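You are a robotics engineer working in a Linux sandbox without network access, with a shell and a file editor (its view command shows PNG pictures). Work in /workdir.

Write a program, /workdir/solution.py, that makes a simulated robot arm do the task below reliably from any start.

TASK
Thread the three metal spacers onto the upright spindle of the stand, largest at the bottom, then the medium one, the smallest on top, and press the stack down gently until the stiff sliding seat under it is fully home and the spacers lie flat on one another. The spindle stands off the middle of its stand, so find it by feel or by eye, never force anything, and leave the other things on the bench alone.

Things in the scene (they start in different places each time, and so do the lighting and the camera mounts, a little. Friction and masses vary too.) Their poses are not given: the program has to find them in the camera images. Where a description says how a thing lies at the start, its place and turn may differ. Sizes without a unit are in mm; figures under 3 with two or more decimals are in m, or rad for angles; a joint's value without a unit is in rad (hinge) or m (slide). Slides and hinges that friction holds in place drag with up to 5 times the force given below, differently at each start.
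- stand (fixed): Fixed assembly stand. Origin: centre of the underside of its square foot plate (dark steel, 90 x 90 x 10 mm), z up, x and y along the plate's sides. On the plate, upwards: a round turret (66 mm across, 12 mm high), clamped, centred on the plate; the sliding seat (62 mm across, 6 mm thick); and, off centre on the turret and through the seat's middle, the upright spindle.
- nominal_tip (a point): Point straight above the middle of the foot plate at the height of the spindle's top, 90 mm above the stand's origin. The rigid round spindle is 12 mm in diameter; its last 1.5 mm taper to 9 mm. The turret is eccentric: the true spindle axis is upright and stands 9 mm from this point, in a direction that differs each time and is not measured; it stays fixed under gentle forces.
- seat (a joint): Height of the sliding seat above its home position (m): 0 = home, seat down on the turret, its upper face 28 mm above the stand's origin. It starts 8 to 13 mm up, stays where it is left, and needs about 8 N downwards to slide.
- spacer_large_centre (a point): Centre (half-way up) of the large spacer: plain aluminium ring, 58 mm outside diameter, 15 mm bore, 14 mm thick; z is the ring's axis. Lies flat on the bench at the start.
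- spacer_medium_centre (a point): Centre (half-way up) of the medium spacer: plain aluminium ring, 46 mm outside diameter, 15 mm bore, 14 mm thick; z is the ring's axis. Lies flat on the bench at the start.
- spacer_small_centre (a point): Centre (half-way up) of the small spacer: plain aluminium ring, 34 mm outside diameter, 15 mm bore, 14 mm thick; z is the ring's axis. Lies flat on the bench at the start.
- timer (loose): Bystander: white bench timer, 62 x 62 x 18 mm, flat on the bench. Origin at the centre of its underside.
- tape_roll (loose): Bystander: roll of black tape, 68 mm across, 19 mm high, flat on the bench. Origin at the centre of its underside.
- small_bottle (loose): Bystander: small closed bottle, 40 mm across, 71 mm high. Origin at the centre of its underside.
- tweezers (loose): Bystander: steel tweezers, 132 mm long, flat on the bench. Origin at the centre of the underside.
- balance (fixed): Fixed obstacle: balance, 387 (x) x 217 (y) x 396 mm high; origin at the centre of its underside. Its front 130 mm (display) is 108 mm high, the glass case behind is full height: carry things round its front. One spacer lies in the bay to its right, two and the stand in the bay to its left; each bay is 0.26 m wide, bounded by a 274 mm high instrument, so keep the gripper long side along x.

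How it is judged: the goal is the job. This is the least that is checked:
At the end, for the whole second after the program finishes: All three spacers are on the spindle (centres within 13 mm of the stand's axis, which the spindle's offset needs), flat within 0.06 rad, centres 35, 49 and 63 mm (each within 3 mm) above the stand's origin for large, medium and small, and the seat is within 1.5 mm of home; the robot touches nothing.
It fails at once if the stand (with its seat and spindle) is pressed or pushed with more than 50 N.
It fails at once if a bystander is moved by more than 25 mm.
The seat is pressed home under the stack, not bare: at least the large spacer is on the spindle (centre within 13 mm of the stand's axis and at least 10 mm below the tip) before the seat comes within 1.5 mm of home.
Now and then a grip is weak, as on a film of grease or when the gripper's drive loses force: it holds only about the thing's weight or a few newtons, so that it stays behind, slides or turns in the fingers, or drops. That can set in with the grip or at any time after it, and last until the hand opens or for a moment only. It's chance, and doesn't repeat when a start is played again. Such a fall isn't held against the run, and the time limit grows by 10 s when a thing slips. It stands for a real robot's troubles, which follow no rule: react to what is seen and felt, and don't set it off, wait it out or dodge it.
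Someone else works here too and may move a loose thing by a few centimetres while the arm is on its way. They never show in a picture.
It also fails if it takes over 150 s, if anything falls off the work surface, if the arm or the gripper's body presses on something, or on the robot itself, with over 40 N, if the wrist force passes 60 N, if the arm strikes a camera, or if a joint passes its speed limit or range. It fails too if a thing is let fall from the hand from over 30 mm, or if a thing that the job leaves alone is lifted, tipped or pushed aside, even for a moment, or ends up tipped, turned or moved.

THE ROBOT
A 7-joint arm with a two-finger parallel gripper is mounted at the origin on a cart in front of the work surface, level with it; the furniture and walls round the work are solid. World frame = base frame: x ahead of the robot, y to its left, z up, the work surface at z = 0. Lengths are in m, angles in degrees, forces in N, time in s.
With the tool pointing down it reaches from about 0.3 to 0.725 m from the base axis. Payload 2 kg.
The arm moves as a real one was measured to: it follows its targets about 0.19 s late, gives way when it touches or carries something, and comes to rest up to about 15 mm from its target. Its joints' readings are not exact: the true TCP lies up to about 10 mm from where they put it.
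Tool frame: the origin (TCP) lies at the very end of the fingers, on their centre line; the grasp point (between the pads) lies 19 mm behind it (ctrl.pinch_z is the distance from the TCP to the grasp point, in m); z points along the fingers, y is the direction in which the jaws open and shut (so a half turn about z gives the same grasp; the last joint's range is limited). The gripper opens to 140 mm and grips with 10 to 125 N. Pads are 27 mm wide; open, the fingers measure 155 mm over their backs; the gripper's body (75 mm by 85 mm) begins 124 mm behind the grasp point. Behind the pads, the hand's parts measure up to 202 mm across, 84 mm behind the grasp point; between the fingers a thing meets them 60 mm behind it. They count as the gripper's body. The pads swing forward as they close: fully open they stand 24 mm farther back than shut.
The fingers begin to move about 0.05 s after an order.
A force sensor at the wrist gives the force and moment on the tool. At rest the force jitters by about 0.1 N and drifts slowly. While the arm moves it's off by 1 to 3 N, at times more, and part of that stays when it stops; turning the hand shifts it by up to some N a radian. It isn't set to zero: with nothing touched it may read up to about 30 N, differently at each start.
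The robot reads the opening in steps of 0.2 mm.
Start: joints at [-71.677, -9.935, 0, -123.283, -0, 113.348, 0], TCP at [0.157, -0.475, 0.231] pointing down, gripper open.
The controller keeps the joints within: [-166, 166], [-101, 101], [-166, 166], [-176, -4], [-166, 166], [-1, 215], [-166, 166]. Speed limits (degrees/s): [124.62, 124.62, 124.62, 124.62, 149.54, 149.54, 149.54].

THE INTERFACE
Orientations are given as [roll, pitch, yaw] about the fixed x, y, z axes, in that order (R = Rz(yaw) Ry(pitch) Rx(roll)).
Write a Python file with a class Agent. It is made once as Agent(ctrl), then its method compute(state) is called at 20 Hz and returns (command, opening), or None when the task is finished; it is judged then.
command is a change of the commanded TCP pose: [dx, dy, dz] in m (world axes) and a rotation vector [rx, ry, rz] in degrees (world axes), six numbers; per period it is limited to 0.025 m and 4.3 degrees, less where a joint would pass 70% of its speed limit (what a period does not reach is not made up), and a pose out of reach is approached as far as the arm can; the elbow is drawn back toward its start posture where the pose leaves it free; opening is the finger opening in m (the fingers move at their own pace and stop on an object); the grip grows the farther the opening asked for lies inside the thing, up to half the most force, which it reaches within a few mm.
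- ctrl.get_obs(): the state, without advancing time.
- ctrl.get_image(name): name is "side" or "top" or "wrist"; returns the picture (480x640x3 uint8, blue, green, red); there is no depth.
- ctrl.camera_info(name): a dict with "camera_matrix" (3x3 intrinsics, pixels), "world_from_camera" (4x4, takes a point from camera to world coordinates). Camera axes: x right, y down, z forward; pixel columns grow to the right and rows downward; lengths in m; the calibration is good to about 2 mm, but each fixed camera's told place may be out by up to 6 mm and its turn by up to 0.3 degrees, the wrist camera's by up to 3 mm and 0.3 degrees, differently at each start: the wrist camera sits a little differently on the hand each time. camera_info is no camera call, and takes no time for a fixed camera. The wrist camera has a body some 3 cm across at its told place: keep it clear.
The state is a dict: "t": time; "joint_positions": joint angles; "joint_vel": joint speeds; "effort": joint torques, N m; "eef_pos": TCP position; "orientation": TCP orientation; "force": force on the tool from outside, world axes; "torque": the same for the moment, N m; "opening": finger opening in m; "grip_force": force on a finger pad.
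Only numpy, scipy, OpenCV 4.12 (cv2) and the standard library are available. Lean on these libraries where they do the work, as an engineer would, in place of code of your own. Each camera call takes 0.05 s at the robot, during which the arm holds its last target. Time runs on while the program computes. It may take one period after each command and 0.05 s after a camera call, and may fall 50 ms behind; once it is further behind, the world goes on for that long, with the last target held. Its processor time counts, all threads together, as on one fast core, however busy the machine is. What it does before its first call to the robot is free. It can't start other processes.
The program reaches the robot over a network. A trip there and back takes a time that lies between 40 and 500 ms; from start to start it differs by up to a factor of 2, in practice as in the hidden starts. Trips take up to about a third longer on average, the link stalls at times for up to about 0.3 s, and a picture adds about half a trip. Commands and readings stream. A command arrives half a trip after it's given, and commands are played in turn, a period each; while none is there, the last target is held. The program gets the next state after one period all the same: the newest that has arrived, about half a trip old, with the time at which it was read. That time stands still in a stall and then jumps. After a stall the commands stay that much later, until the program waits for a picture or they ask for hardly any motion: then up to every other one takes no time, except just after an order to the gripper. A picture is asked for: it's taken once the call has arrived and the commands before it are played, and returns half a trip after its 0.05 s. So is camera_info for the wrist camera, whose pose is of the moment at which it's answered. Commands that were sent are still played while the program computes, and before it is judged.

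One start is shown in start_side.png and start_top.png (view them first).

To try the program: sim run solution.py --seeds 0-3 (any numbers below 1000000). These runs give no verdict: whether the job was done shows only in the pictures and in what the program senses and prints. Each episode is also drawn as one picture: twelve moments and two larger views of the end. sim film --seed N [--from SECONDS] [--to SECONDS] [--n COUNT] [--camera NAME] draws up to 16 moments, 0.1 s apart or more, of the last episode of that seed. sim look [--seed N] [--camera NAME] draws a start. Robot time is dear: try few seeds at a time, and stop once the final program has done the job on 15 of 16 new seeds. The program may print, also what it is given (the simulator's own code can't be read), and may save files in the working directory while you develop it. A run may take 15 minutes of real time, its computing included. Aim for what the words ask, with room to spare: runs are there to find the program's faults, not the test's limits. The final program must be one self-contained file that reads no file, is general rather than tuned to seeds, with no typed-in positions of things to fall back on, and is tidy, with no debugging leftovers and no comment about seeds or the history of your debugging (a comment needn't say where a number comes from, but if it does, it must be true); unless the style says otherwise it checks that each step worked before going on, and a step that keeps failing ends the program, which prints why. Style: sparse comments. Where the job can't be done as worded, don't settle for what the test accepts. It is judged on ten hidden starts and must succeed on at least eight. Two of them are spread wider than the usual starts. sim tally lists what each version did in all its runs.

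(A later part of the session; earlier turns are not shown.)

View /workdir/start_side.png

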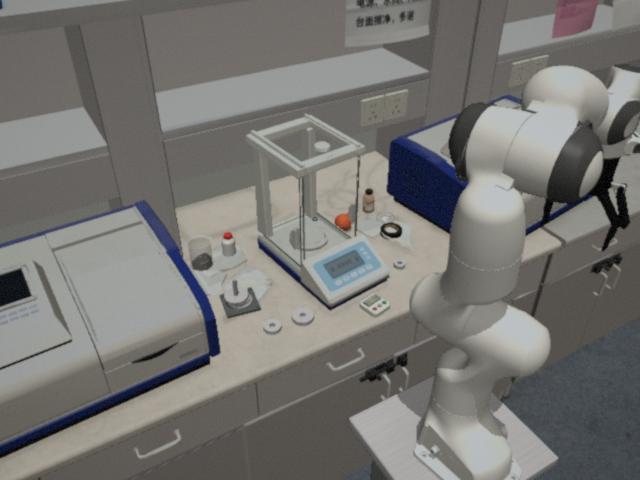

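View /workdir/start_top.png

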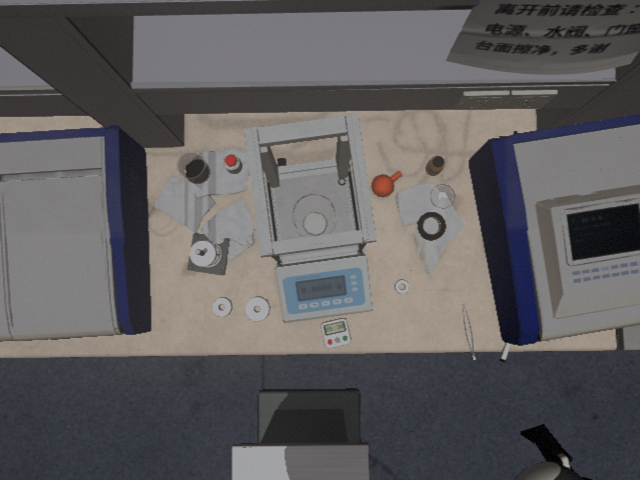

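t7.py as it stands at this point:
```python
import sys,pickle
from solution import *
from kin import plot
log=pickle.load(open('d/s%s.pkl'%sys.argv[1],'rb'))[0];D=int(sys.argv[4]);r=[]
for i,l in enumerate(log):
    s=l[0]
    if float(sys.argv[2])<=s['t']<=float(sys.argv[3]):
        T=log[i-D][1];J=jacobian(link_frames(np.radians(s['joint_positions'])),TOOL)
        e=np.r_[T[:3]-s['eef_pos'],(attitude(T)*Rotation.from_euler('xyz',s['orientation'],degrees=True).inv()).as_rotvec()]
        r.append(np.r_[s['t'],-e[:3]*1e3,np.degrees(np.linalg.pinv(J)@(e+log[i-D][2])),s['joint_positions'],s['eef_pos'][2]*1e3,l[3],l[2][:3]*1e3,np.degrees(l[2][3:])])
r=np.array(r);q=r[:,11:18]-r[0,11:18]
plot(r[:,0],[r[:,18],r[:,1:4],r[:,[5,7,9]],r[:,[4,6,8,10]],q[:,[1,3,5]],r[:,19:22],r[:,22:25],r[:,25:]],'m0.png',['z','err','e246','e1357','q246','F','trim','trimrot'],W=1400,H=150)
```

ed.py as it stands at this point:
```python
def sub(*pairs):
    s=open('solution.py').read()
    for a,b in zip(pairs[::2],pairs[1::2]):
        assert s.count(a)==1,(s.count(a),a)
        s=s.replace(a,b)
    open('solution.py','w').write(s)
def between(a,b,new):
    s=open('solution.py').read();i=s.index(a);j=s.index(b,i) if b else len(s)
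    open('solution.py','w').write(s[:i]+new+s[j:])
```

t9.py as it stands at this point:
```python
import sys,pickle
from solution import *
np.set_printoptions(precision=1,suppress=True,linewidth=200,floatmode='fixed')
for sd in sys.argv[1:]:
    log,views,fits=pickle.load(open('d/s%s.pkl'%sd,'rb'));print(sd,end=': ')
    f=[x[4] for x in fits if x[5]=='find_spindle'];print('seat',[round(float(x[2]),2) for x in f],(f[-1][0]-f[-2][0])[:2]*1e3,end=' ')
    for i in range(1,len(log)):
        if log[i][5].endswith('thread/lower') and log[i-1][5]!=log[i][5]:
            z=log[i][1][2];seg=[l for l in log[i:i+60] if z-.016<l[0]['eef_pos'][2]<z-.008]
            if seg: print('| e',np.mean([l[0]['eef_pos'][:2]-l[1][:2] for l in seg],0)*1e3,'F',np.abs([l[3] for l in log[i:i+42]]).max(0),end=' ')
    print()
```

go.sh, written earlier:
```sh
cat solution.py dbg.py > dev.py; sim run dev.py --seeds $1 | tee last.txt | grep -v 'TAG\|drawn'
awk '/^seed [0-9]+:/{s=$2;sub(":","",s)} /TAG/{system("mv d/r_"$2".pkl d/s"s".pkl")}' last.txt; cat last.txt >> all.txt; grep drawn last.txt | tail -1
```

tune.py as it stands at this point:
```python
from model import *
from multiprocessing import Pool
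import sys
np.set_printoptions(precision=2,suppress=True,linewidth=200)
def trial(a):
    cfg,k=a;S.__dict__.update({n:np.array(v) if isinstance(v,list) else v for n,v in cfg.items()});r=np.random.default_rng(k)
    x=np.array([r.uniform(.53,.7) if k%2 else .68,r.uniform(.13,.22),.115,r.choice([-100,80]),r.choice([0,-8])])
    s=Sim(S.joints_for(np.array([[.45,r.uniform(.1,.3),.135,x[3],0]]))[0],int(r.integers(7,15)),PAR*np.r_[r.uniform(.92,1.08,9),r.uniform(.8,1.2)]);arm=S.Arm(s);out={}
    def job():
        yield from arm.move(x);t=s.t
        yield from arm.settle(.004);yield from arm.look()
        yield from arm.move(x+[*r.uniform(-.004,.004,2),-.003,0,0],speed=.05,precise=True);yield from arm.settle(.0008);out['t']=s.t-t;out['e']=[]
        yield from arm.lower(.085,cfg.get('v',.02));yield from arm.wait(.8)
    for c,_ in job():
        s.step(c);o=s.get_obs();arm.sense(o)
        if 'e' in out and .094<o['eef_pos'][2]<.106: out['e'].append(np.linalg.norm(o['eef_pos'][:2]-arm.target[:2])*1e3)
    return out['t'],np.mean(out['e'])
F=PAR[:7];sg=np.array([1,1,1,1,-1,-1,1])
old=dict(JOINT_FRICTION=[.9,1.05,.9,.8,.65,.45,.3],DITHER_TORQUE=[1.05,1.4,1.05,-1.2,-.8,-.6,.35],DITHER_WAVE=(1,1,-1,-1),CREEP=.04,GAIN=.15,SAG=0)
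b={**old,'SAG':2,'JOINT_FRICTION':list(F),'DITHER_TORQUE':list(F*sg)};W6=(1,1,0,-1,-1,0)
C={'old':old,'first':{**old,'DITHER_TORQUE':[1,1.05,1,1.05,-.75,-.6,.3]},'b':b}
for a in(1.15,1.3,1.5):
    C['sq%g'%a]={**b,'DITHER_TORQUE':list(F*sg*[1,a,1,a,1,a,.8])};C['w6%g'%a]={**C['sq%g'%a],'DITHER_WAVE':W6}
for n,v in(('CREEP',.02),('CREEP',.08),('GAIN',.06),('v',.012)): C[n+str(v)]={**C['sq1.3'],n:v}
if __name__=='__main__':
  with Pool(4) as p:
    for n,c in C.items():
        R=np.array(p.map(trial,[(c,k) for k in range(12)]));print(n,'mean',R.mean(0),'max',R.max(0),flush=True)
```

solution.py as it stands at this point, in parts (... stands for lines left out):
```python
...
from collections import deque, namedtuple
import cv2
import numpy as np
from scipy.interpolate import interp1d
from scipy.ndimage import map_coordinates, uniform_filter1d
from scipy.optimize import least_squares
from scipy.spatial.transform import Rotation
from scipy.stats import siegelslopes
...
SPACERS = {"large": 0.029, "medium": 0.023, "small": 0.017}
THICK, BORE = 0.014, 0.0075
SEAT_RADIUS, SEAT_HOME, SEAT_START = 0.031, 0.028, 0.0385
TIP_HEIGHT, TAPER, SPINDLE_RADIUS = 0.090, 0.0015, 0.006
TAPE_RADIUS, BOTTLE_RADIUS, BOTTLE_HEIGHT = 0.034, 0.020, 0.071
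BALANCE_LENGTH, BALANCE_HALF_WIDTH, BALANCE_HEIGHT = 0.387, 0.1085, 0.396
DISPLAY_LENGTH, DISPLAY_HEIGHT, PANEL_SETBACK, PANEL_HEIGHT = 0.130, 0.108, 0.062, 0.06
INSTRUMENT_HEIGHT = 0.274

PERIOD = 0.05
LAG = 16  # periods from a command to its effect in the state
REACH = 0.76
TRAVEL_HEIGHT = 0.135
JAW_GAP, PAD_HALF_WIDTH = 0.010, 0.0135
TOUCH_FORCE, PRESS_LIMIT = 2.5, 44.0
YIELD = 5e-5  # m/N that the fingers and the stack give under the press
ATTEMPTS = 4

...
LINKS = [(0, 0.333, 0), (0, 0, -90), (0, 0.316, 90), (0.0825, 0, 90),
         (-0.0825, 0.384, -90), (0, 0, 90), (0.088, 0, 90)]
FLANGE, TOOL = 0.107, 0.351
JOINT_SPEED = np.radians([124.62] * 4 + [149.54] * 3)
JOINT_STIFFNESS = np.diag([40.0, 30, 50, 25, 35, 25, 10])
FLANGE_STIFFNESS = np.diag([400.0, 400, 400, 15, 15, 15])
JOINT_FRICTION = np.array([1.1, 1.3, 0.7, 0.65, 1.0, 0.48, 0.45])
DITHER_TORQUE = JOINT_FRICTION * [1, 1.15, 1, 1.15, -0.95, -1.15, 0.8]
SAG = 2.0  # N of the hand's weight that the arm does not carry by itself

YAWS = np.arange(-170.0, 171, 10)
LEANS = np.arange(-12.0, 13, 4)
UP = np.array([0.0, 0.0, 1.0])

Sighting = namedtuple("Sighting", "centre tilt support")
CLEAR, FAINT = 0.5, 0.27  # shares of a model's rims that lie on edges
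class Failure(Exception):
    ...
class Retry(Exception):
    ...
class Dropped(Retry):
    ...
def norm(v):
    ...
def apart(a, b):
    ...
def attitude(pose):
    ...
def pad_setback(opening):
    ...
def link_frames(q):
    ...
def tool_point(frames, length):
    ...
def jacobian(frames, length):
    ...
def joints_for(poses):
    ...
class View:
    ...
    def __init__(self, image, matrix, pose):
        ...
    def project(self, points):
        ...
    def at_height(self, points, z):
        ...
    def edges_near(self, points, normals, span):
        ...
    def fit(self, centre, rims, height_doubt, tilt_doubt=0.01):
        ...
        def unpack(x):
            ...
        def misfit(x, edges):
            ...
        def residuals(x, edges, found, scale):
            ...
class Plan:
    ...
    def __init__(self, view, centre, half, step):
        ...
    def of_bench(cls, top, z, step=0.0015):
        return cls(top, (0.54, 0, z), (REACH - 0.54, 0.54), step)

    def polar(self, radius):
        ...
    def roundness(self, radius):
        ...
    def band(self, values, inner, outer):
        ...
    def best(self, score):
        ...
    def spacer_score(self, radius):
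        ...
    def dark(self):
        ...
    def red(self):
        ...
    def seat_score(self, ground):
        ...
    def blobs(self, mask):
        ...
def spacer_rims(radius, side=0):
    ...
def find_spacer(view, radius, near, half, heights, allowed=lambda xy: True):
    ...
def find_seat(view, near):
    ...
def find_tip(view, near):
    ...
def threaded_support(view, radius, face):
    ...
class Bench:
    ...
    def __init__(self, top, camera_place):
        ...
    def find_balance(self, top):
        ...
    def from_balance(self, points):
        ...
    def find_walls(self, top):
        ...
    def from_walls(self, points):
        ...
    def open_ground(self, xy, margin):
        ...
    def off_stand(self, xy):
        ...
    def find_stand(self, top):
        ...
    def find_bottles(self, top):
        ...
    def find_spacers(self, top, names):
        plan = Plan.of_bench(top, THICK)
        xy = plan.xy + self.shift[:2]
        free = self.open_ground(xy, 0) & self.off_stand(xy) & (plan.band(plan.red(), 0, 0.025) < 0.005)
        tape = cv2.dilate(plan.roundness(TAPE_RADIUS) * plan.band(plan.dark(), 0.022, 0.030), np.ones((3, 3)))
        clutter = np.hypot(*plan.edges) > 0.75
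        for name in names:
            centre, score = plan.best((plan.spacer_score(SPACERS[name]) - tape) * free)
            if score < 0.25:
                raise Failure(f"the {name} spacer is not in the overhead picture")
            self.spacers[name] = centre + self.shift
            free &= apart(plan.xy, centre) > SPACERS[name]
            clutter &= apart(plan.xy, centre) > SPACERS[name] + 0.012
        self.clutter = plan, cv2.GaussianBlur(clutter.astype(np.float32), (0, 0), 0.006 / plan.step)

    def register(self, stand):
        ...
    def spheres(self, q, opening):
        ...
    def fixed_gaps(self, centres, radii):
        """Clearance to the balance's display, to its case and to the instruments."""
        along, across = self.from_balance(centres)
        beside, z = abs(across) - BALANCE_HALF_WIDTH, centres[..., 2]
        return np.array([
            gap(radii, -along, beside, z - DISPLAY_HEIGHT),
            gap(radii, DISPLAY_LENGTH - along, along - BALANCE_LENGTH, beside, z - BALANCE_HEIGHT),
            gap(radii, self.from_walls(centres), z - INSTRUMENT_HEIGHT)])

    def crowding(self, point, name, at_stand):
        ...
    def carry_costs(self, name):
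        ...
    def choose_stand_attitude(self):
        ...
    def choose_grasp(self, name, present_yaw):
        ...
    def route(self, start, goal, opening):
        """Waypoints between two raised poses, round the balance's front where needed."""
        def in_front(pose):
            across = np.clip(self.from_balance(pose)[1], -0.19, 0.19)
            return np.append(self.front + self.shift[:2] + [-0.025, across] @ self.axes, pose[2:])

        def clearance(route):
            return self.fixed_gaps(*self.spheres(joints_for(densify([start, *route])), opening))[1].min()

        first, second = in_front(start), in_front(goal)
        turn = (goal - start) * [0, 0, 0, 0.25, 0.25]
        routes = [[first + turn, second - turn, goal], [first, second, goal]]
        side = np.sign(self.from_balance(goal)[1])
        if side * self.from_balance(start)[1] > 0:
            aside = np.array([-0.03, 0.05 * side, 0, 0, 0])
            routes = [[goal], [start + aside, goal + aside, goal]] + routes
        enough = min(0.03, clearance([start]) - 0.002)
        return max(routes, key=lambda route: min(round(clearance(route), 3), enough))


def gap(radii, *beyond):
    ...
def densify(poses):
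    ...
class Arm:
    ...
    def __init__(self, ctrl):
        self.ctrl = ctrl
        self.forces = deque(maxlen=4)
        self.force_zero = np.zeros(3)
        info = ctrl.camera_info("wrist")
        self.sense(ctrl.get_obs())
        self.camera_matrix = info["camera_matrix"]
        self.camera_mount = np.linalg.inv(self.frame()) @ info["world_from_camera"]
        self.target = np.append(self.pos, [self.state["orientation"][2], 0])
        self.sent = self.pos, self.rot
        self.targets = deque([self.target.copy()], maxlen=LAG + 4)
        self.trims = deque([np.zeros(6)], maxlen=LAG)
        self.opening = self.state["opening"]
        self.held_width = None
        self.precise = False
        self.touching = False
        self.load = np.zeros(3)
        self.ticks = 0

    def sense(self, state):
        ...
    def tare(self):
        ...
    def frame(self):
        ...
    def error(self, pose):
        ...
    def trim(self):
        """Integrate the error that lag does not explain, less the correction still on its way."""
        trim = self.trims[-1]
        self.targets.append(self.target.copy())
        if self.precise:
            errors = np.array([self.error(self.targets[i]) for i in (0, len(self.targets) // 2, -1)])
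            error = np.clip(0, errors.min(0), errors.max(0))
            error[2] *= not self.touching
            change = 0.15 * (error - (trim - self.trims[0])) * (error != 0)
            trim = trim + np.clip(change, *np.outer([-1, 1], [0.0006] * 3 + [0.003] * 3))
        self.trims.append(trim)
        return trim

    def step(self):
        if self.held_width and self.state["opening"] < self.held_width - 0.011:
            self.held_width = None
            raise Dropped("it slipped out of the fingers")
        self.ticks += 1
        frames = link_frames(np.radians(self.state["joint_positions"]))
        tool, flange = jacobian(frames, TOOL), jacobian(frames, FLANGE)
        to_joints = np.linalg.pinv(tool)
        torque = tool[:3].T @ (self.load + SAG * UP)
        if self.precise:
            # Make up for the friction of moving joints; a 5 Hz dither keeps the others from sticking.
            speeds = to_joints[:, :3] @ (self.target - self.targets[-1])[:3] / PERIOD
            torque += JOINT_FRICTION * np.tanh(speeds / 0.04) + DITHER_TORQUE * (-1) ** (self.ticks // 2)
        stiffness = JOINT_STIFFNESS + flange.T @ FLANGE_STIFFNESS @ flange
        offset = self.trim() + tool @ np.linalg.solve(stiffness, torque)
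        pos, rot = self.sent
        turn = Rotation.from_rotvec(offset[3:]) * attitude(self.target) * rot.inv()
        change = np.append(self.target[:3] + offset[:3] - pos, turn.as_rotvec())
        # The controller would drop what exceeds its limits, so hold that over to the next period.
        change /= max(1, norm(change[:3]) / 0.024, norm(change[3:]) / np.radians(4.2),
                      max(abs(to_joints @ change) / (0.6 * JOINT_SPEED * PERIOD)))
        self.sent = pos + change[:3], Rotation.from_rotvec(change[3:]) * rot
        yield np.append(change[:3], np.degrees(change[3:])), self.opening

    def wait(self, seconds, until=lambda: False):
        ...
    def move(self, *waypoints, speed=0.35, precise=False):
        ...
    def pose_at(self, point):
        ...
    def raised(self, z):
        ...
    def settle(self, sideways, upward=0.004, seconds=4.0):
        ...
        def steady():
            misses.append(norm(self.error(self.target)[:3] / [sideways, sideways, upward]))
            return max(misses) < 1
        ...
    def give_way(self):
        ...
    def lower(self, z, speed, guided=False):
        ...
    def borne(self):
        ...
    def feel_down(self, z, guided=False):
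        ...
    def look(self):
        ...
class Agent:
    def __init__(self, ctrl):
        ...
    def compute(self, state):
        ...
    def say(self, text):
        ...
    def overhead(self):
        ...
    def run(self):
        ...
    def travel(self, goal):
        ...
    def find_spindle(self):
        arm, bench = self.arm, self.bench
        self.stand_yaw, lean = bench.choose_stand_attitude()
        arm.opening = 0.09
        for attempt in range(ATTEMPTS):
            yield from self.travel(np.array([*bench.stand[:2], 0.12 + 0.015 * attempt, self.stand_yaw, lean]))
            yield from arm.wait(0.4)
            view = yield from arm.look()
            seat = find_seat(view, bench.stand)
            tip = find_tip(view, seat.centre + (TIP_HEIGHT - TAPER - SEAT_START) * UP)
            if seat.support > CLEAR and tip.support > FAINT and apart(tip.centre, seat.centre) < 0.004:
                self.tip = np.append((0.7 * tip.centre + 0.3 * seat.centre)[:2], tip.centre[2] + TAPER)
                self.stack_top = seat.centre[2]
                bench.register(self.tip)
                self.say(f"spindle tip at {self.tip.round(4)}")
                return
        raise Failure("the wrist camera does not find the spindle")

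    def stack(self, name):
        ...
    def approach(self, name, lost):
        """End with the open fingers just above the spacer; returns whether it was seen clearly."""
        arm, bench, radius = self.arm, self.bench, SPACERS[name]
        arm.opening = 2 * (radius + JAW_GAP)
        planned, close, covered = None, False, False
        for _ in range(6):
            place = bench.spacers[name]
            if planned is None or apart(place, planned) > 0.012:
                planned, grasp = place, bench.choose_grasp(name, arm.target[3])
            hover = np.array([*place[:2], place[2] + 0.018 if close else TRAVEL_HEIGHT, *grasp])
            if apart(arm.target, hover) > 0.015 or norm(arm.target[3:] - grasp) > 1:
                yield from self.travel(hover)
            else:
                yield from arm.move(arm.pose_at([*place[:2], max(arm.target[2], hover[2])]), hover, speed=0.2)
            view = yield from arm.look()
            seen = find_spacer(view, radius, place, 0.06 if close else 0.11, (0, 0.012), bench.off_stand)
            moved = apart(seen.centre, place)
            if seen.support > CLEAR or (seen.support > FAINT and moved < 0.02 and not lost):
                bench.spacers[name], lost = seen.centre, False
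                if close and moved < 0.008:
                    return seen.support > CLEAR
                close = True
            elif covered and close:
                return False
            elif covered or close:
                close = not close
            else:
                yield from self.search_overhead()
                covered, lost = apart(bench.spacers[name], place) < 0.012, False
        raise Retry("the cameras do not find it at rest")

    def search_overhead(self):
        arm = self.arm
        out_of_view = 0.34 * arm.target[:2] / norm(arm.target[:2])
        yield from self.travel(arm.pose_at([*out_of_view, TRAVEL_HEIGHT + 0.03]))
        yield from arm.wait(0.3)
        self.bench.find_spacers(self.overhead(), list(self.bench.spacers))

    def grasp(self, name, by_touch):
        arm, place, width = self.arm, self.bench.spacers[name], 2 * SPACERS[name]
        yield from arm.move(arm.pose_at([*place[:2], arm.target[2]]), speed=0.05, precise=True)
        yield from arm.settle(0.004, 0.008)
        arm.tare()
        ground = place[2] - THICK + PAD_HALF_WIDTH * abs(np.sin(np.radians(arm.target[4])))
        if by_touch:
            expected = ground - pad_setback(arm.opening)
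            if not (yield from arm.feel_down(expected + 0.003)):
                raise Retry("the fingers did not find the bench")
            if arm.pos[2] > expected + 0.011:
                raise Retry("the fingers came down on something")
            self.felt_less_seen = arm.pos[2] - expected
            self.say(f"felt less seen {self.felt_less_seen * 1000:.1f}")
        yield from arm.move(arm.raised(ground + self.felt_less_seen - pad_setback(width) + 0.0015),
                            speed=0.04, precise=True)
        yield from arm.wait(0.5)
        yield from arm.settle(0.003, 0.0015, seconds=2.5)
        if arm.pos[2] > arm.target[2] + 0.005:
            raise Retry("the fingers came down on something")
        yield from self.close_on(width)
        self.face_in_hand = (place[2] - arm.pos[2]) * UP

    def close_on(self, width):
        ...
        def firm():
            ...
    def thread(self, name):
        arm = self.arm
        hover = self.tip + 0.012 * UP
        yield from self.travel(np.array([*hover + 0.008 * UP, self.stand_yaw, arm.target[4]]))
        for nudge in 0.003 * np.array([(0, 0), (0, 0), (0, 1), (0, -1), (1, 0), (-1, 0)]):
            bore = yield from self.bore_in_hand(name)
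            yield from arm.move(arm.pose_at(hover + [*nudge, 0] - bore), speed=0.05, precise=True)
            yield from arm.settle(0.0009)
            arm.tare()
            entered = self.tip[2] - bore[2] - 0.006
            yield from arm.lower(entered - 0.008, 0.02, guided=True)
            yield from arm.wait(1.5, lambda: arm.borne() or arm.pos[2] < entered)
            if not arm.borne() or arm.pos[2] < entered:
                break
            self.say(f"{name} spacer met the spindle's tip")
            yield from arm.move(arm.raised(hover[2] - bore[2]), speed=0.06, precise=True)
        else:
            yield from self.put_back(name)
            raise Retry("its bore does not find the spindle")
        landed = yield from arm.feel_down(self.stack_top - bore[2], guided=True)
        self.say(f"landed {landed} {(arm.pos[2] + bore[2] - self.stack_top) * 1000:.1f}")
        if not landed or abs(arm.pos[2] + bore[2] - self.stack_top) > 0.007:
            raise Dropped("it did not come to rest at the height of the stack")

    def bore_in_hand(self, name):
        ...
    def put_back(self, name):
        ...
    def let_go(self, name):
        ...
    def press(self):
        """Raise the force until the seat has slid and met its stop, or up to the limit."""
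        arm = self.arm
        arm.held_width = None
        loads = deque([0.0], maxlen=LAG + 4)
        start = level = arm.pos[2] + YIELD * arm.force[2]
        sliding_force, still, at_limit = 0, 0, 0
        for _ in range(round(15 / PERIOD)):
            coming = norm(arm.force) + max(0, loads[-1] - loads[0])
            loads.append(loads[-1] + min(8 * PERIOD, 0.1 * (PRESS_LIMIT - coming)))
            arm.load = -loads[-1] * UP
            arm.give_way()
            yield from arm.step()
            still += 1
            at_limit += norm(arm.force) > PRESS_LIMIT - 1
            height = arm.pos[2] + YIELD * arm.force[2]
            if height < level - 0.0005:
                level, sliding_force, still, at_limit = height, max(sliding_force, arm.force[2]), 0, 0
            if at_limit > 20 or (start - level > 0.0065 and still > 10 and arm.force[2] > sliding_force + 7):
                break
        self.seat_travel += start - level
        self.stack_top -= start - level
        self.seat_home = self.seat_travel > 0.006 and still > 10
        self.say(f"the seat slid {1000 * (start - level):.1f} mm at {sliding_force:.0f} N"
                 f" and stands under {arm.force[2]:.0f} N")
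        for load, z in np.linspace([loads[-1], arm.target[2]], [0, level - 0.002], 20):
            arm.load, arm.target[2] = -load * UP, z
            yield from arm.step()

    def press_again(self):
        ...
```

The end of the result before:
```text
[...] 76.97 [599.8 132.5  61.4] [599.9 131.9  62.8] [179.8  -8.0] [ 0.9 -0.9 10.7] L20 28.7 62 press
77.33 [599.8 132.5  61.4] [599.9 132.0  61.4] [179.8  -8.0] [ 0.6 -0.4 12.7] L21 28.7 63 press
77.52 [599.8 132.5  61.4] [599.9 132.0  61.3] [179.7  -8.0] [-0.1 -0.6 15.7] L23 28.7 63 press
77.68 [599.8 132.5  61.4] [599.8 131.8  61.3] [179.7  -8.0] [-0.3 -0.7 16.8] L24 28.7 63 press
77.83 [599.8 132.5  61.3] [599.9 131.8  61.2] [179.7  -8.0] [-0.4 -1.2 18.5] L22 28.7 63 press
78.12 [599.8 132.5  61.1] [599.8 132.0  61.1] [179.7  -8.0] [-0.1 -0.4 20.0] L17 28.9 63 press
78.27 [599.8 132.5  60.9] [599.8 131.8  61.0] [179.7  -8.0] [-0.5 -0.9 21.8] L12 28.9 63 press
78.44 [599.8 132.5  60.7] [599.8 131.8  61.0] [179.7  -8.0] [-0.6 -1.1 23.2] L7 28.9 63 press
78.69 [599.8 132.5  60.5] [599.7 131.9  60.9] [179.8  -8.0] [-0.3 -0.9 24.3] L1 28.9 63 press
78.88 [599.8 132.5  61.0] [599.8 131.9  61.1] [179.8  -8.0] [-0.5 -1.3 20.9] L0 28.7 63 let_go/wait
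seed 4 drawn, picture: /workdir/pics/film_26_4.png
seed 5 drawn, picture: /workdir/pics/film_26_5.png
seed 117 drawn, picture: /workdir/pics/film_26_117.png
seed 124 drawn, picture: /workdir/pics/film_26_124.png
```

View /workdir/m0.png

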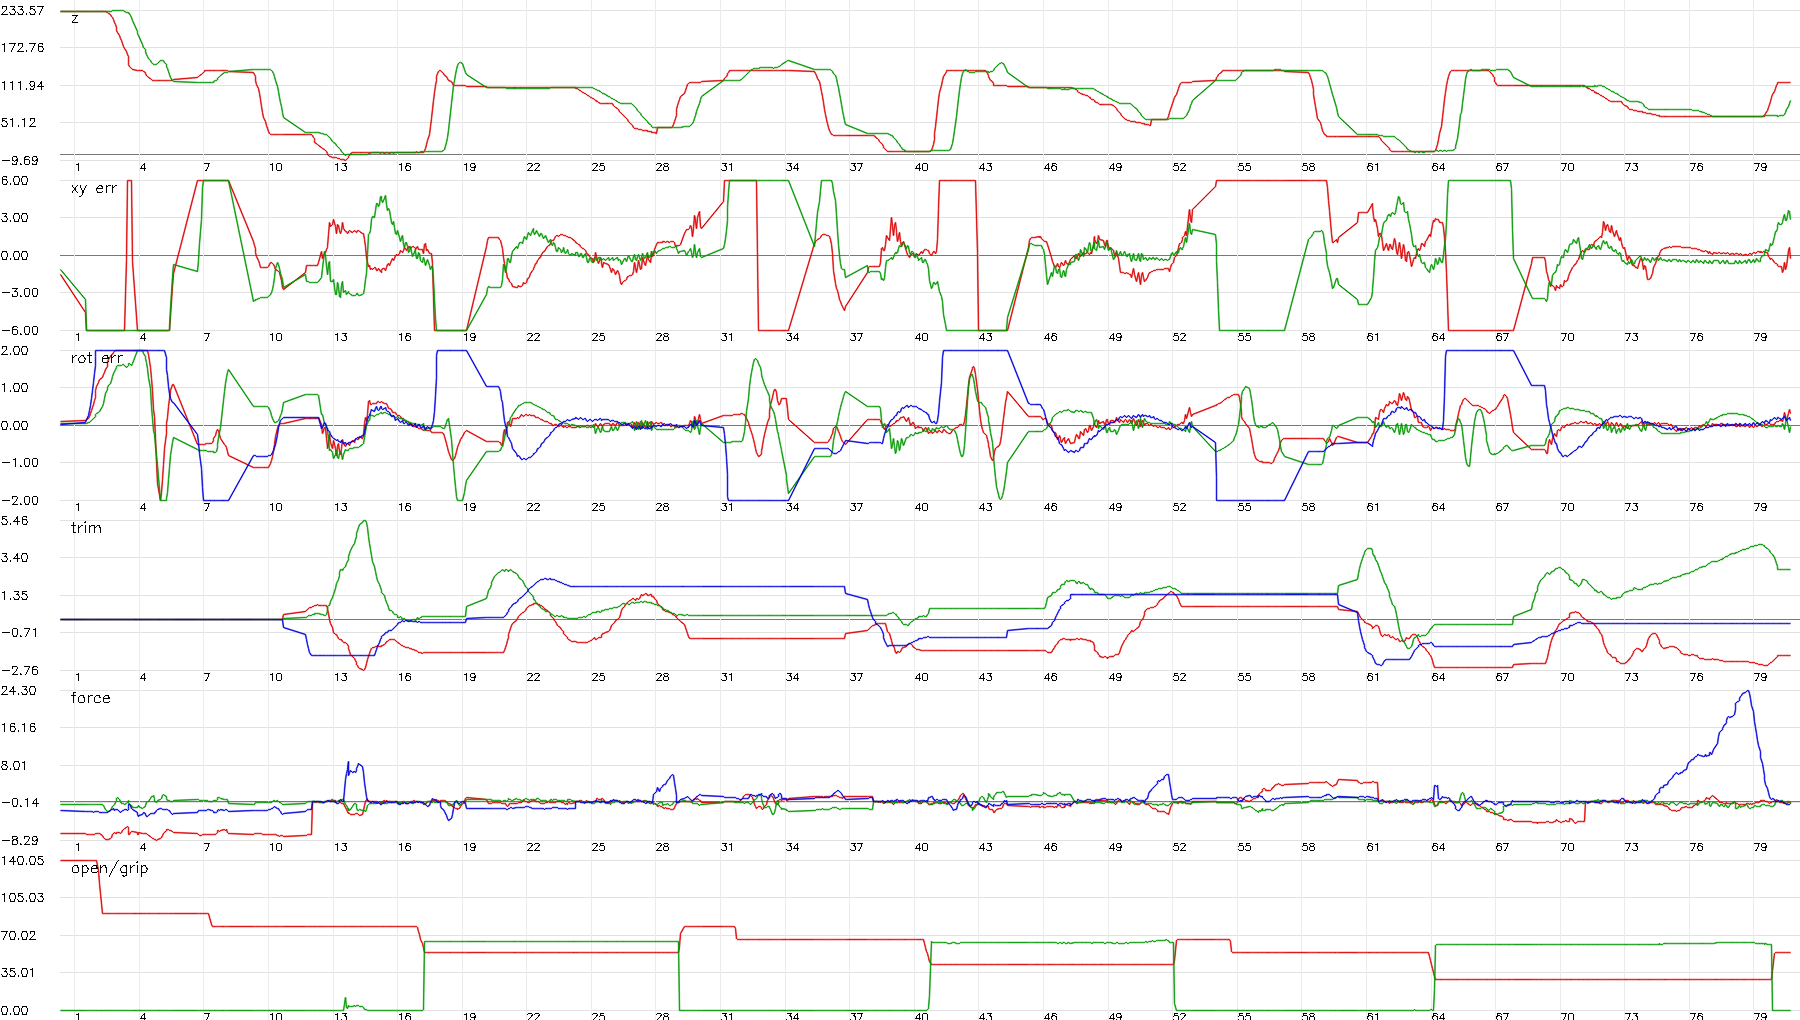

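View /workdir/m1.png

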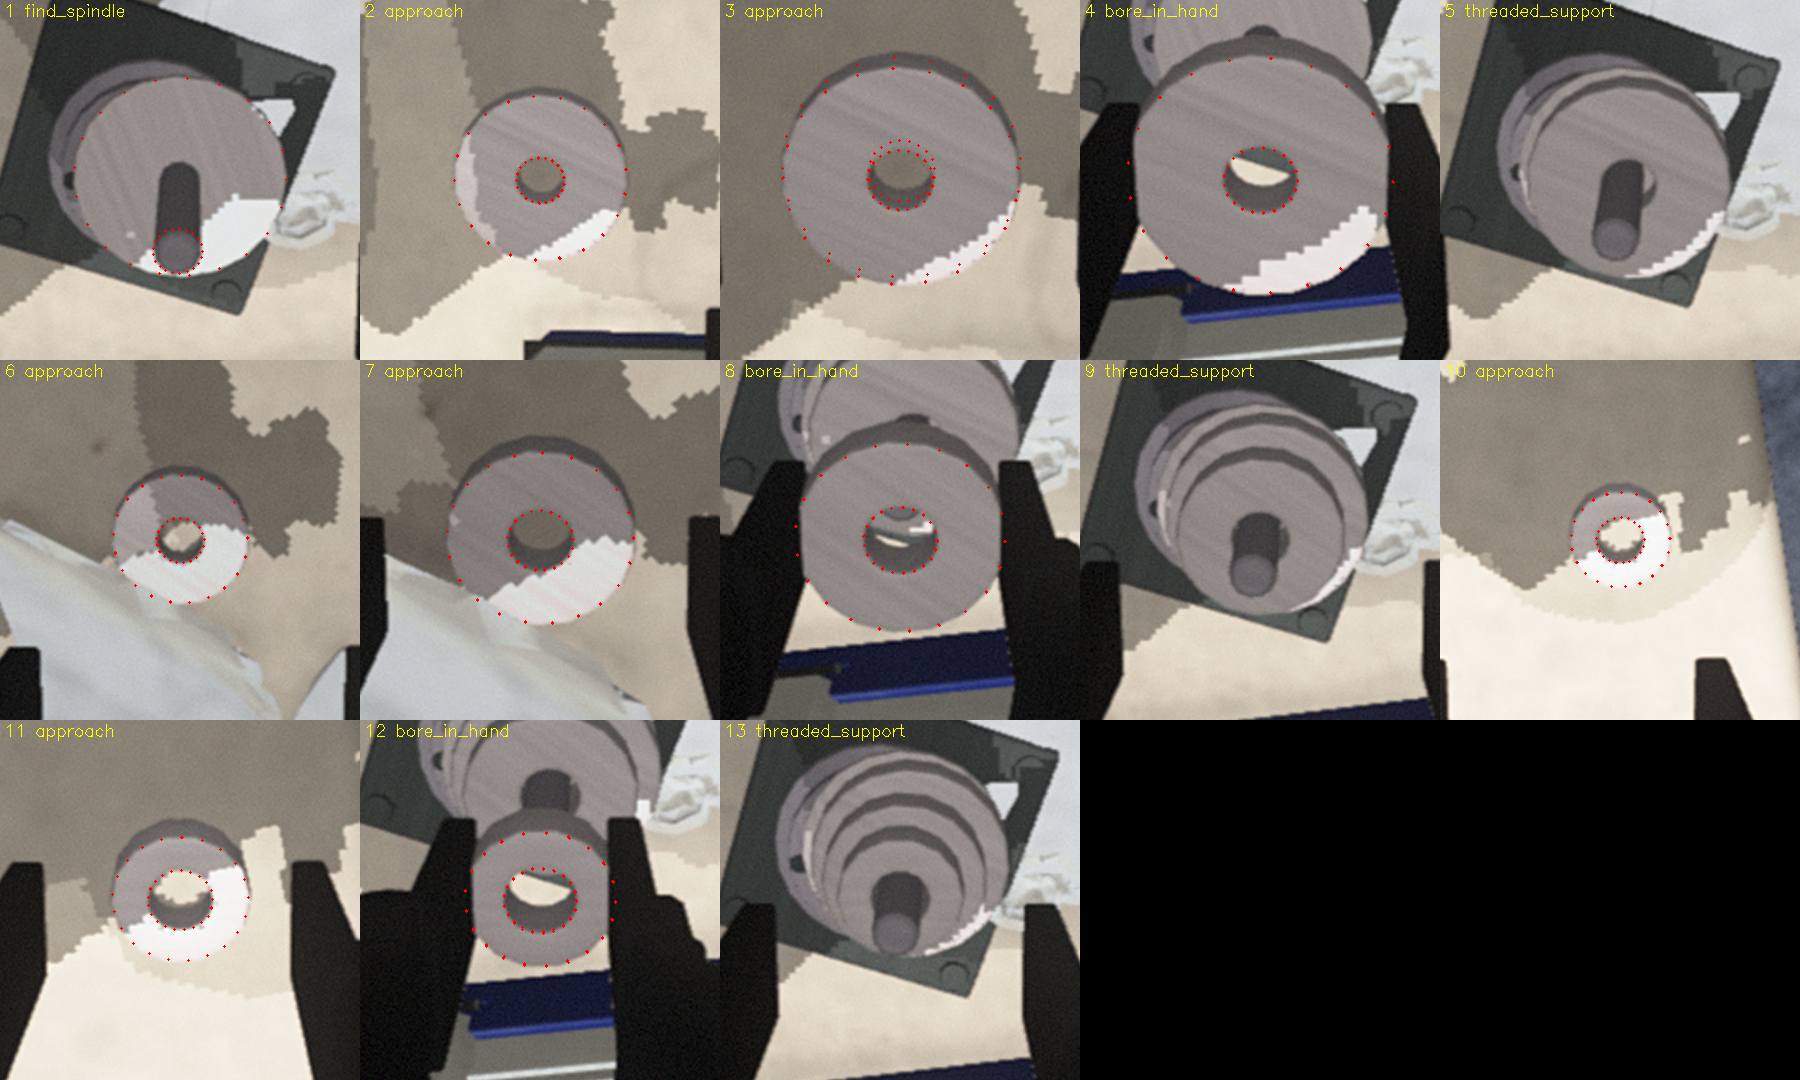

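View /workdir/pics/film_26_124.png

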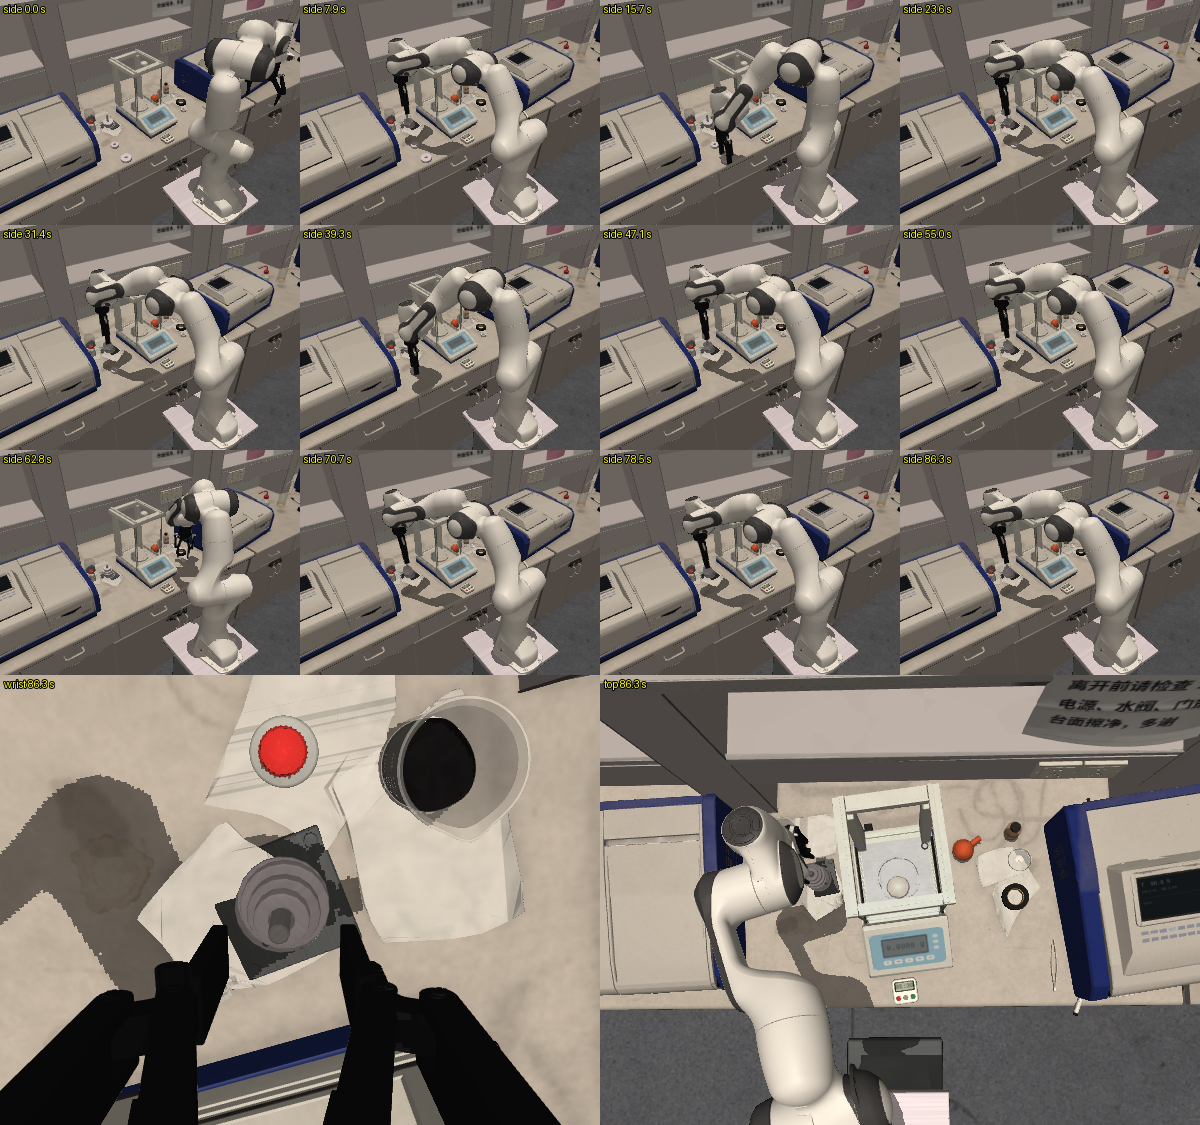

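```bash
cd /workdir; python3 - <<'E'
s=open('tune.py').read()
s=s.replace("yield from arm.settle(.004);","").replace(".0008",".0009").replace("r.uniform(.53,.7) if k%2 else .68","r.uniform(.5,.7)").replace("range(12)","range(32)").replace("integers(7,15)","integers(7,18)").replace("x=np.array([r.","x=np.array([r.")
i=s.index("C={'old'");j=s.index("if __name")
s=s[:i]+'''F=S.JOINT_FRICTION;D=S.DITHER_TORQUE
C={(L,f,d):dict(LAG=L,JOINT_FRICTION=F*f,DITHER_TORQUE=D*d) for L in(16,21) for f in(1,.8,.6) for d in(1,.9)}
'''+s[j:]
open('tune.py','w').write(s)
E
export OMP_NUM_THREADS=1 OPENBLAS_NUM_THREADS=1; python3 tune.py; python3 t7.py 5 63 70 15
```

View /workdir/m0.png

```text
(16, 1, 1) mean [3.9  0.94] max [6.1  3.65]
(16, 1, 0.9) mean [4.02 0.97] max [6.1 3.5]
(16, 0.8, 1) mean [3.9  0.94] max [6.1  3.51]
(16, 0.8, 0.9) mean [4.   1.04] max [6.1 3.4]
(16, 0.6, 1) mean [4.18 1.06] max [6.1  3.36]
(16, 0.6, 0.9) mean [4.06 1.2 ] max [6.1  3.28]
(21, 1, 1) mean [3.74 0.77] max [6.1  1.68]
(21, 1, 0.9) mean [3.78 0.86] max [6.1  3.32]
(21, 0.8, 1) mean [3.67 0.8 ] max [6.1  3.29]
(21, 0.8, 0.9) mean [3.76 0.88] max [6.1  3.21]
(21, 0.6, 1) mean [3.99 0.87] max [6.1  1.68]
(21, 0.6, 0.9) mean [3.79 1.02] max [6.1  3.06]
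```

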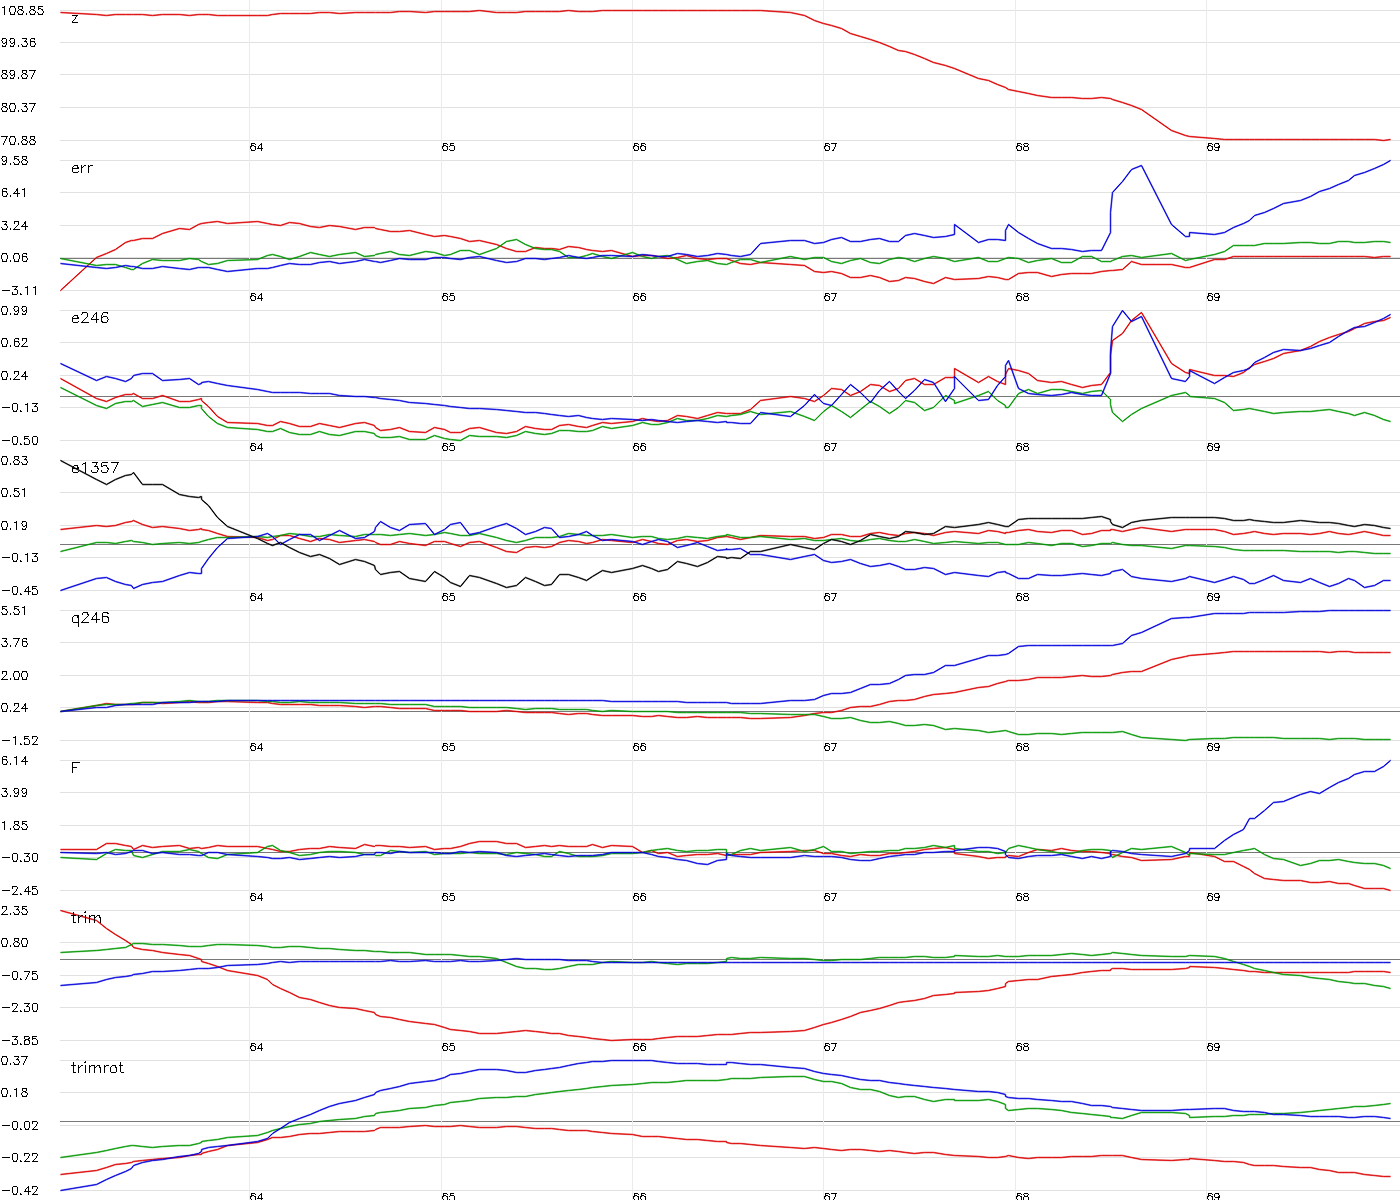

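```bash
cd /workdir; python3 - <<'E'
from ed import *
sub("""        if self.precise:
            errors""","""        if self.ticks > LAG:
            errors""","        self.ticks += 1\n","        self.ticks = self.ticks + 1 if self.precise else 0\n",
"        self.ticks = 0\n","        self.ticks = 0  # periods since fine control began\n",
"            return max(misses) < 1","            return max(misses) < 1 and self.ticks > LAG + 6")
s=open('tune.py').read()
s=s.replace("L in(16,21) for f in(1,.8,.6) for d in(1,.9)","L in(16,20,24) for f in(1,.8) for d in(1,1.1)")
open('tune.py','w').write(s)
E
export OMP_NUM_THREADS=1 OPENBLAS_NUM_THREADS=1; python3 tune.py
```

```text
(16, 1, 1) mean [3.26 0.76] max [5.85 2.84]
(16, 1, 1.1) mean [3.19 0.83] max [5.85 2.87]
(16, 0.8, 1) mean [3.25 0.67] max [5.85 2.71]
(16, 0.8, 1.1) mean [3.19 0.62] max [5.85 2.74]
(20, 1, 1) mean [3.3  0.58] max [4.65 1.84]
(20, 1, 1.1) mean [3.23 0.67] max [4.6  1.81]
(20, 0.8, 1) mean [3.3  0.52] max [4.6  1.64]
(20, 0.8, 1.1) mean [3.2  0.48] max [4.6  1.68]
(24, 1, 1) mean [3.41 0.5 ] max [4.8 1.2]
(24, 1, 1.1) mean [3.35 0.59] max [4.8  1.23]
(24, 0.8, 1) mean [3.41 0.49] max [4.8  1.05]
(24, 0.8, 1.1) mean [3.35 0.43] max [4.8  1.06]
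```

```bash
cd /workdir; python3 - <<'E'
from ed import *
sub("LAG = 16  # periods from a command to its effect in the state","LAG = 23  # periods, at most, from a command to its effect in the state",
"torque += JOINT_FRICTION * np.tanh","torque += 0.8 * JOINT_FRICTION * np.tanh","[1, 1.15, 1, 1.15, -0.95, -1.15, 0.8]","[1, 1.2, 1, 1.2, -0.95, -1.25, 0.8]",
"pad_setback(width) + 0.0015","pad_setback(width) + 0.0025",
"gap(radii, self.from_walls(centres), z - INSTRUMENT_HEIGHT)","gap(radii, self.from_walls(centres), z - INSTRUMENT_HEIGHT, NEAREST - centres[..., 0])",
"REACH = 0.76","NEAREST, REACH = 0.32, 0.76",
"cls(top, (0.54, 0, z), (REACH - 0.54, 0.54), step)","cls(top, ((REACH + NEAREST) / 2, 0, z), ((REACH - NEAREST) / 2, 0.54), step)",
"opening))[1].min()","opening))[1:].min()",
"""            aside = np.array([-0.03, 0.05 * side, 0, 0, 0])
            routes = [[goal], [start + aside, goal + aside, goal]] + routes
""","""            detours = [[start + aside, goal + aside, goal] for aside in ([-0.03, y, 0, 0, 0] for y in (0.05, -0.05))]
            routes = [[goal]] + detours + routes
""","""        side = np.sign(self.from_balance(goal)[1])
        if side * self""","""        if self.from_balance(goal)[1] * self""",
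"""        for name in names:
            centre, score""","""        for name in self.spacers.keys() - names:
            free &= apart(xy, self.spacers[name]) > SPACERS[name]
        for name in names:
            centre, score""",
"yield from self.search_overhead()","yield from self.search_overhead(name)","def search_overhead(self)","def search_overhead(self, name)","list(self.bench.spacers))","[name])",
"""            self.say(f"felt less seen {self.felt_less_seen * 1000:.1f}")
""","","""        self.say(f"landed {landed} {(arm.pos[2] + bore[2] - self.stack_top) * 1000:.1f}")
""","",'self.say(f"spindle tip at {self.tip.round(4)}")','self.say("spindle found")',
"self.seat_home = self.seat_travel > 0.006 and still > 10","self.seat_home = still > 10 and self.seat_travel > (0.002 if at_limit > 20 else 0.0065)")
E
cat > fault.py <<'E'

_B=Agent
class Agent(_B):
    done=None
    def once(s,k):
        s.done=s.done or set()
        if k in s.done: return False
        s.done.add(k);s.say('INJECT '+k);return True
    over=0
    def bore_in_hand(s,name):
        b=yield from super().bore_in_hand(name)
        if MODE==0 and name=='medium' and s.once('miss'): b=b+[.006,0,0]
        return b
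    def compute(s,st):
        r=super().compute(st)
        if r is None or not hasattr(s,'bench'): return r
        ph=s.log[-1][5];k=3-len(s.bench.spacers);a=s.arm
        if MODE==0:
            if k==0 and 'thread/travel' in ph and s.once('behind'): s.over=8
            if k==2 and 'thread/wait' in ph and s.once('on spindle'): s.over=5
        if MODE==1:
            if k==1 and 'thread/travel' in ph and a.target[2]>.13 and apart(a.target,s.homes['medium'][0])>.04 and s.once('carry'): s.over=4
        if s.over: s.over-=1;return r[0],a.opening+.02
        return r
E
sed 's/cat solution.py dbg.py > dev.py/(cat solution.py dbg.py fault.py; echo MODE=$2) > dev.py/' go.sh > gof.sh; sh gof.sh 6 0; sh gof.sh 7 1; python3 t9.py 6 7
```

```text
seed 6: ran (104.46 s, 1.48 s of it while the program computed)
  peaks (forces smoothed over 0.04 s; joint_speed as a share of its limit): {'wrist_N': 27.06, 'joint_speed': 0.51}
  printed:
      6.4 s  spindle found
     19.3 s  INJECT behind
     20.5 s  large spacer: it slipped out of the fingers
     45.3 s  large spacer is on the spindle
     57.2 s  INJECT miss
     61.3 s  medium spacer met the spindle's tip
     72.6 s  medium spacer is on the spindle
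     87.8 s  INJECT on spindle
     88.7 s  small spacer: it slipped out of the fingers
     91.0 s  small spacer is on the spindle
     99.6 s  the seat slid 10.7 mm at 13 N and stands under 20 N
    102.5 s  done
1 run
seed 6 drawn, picture: /workdir/pics/film_27_6.png
seed 7: ran (91.86 s, 1.79 s of it while the program computed)
  peaks (forces smoothed over 0.04 s; joint_speed as a share of its limit): {'wrist_N': 24.57, 'joint_speed': 0.49}
  printed:
      6.4 s  spindle found
     28.8 s  large spacer is on the spindle
     38.1 s  INJECT carry
     39.0 s  medium spacer: it slipped out of the fingers
     62.2 s  medium spacer is on the spindle
     86.7 s  the seat slid 12.4 mm at 13 N and stands under 20 N
     90.2 s  small spacer is on the spindle
     90.2 s  done
1 run
seed 7 drawn, picture: /workdir/pics/film_28_7.png
6: seat [0.86, 0.86, 0.83] [-0.9  0.4] | e [-0.2  0.3] F [0.4 0.4 0.8] | e [1.0 0.0] F [2.3 0.7 3.6] | e [-0.3 -0.2] F [0.6 1.2 0.6] | e [-0.1 -0.0] F [0.4 0.8 0.5] 
7: seat [0.93, 0.93, 0.75] [-1.3 -0.5] | e [-0.5 -0.2] F [0.8 0.8 0.4] | e [-0.8 -0.4] F [0.7 0.4 0.7] | e [-1.1 -0.4] F [0.9 0.4 0.4]
```

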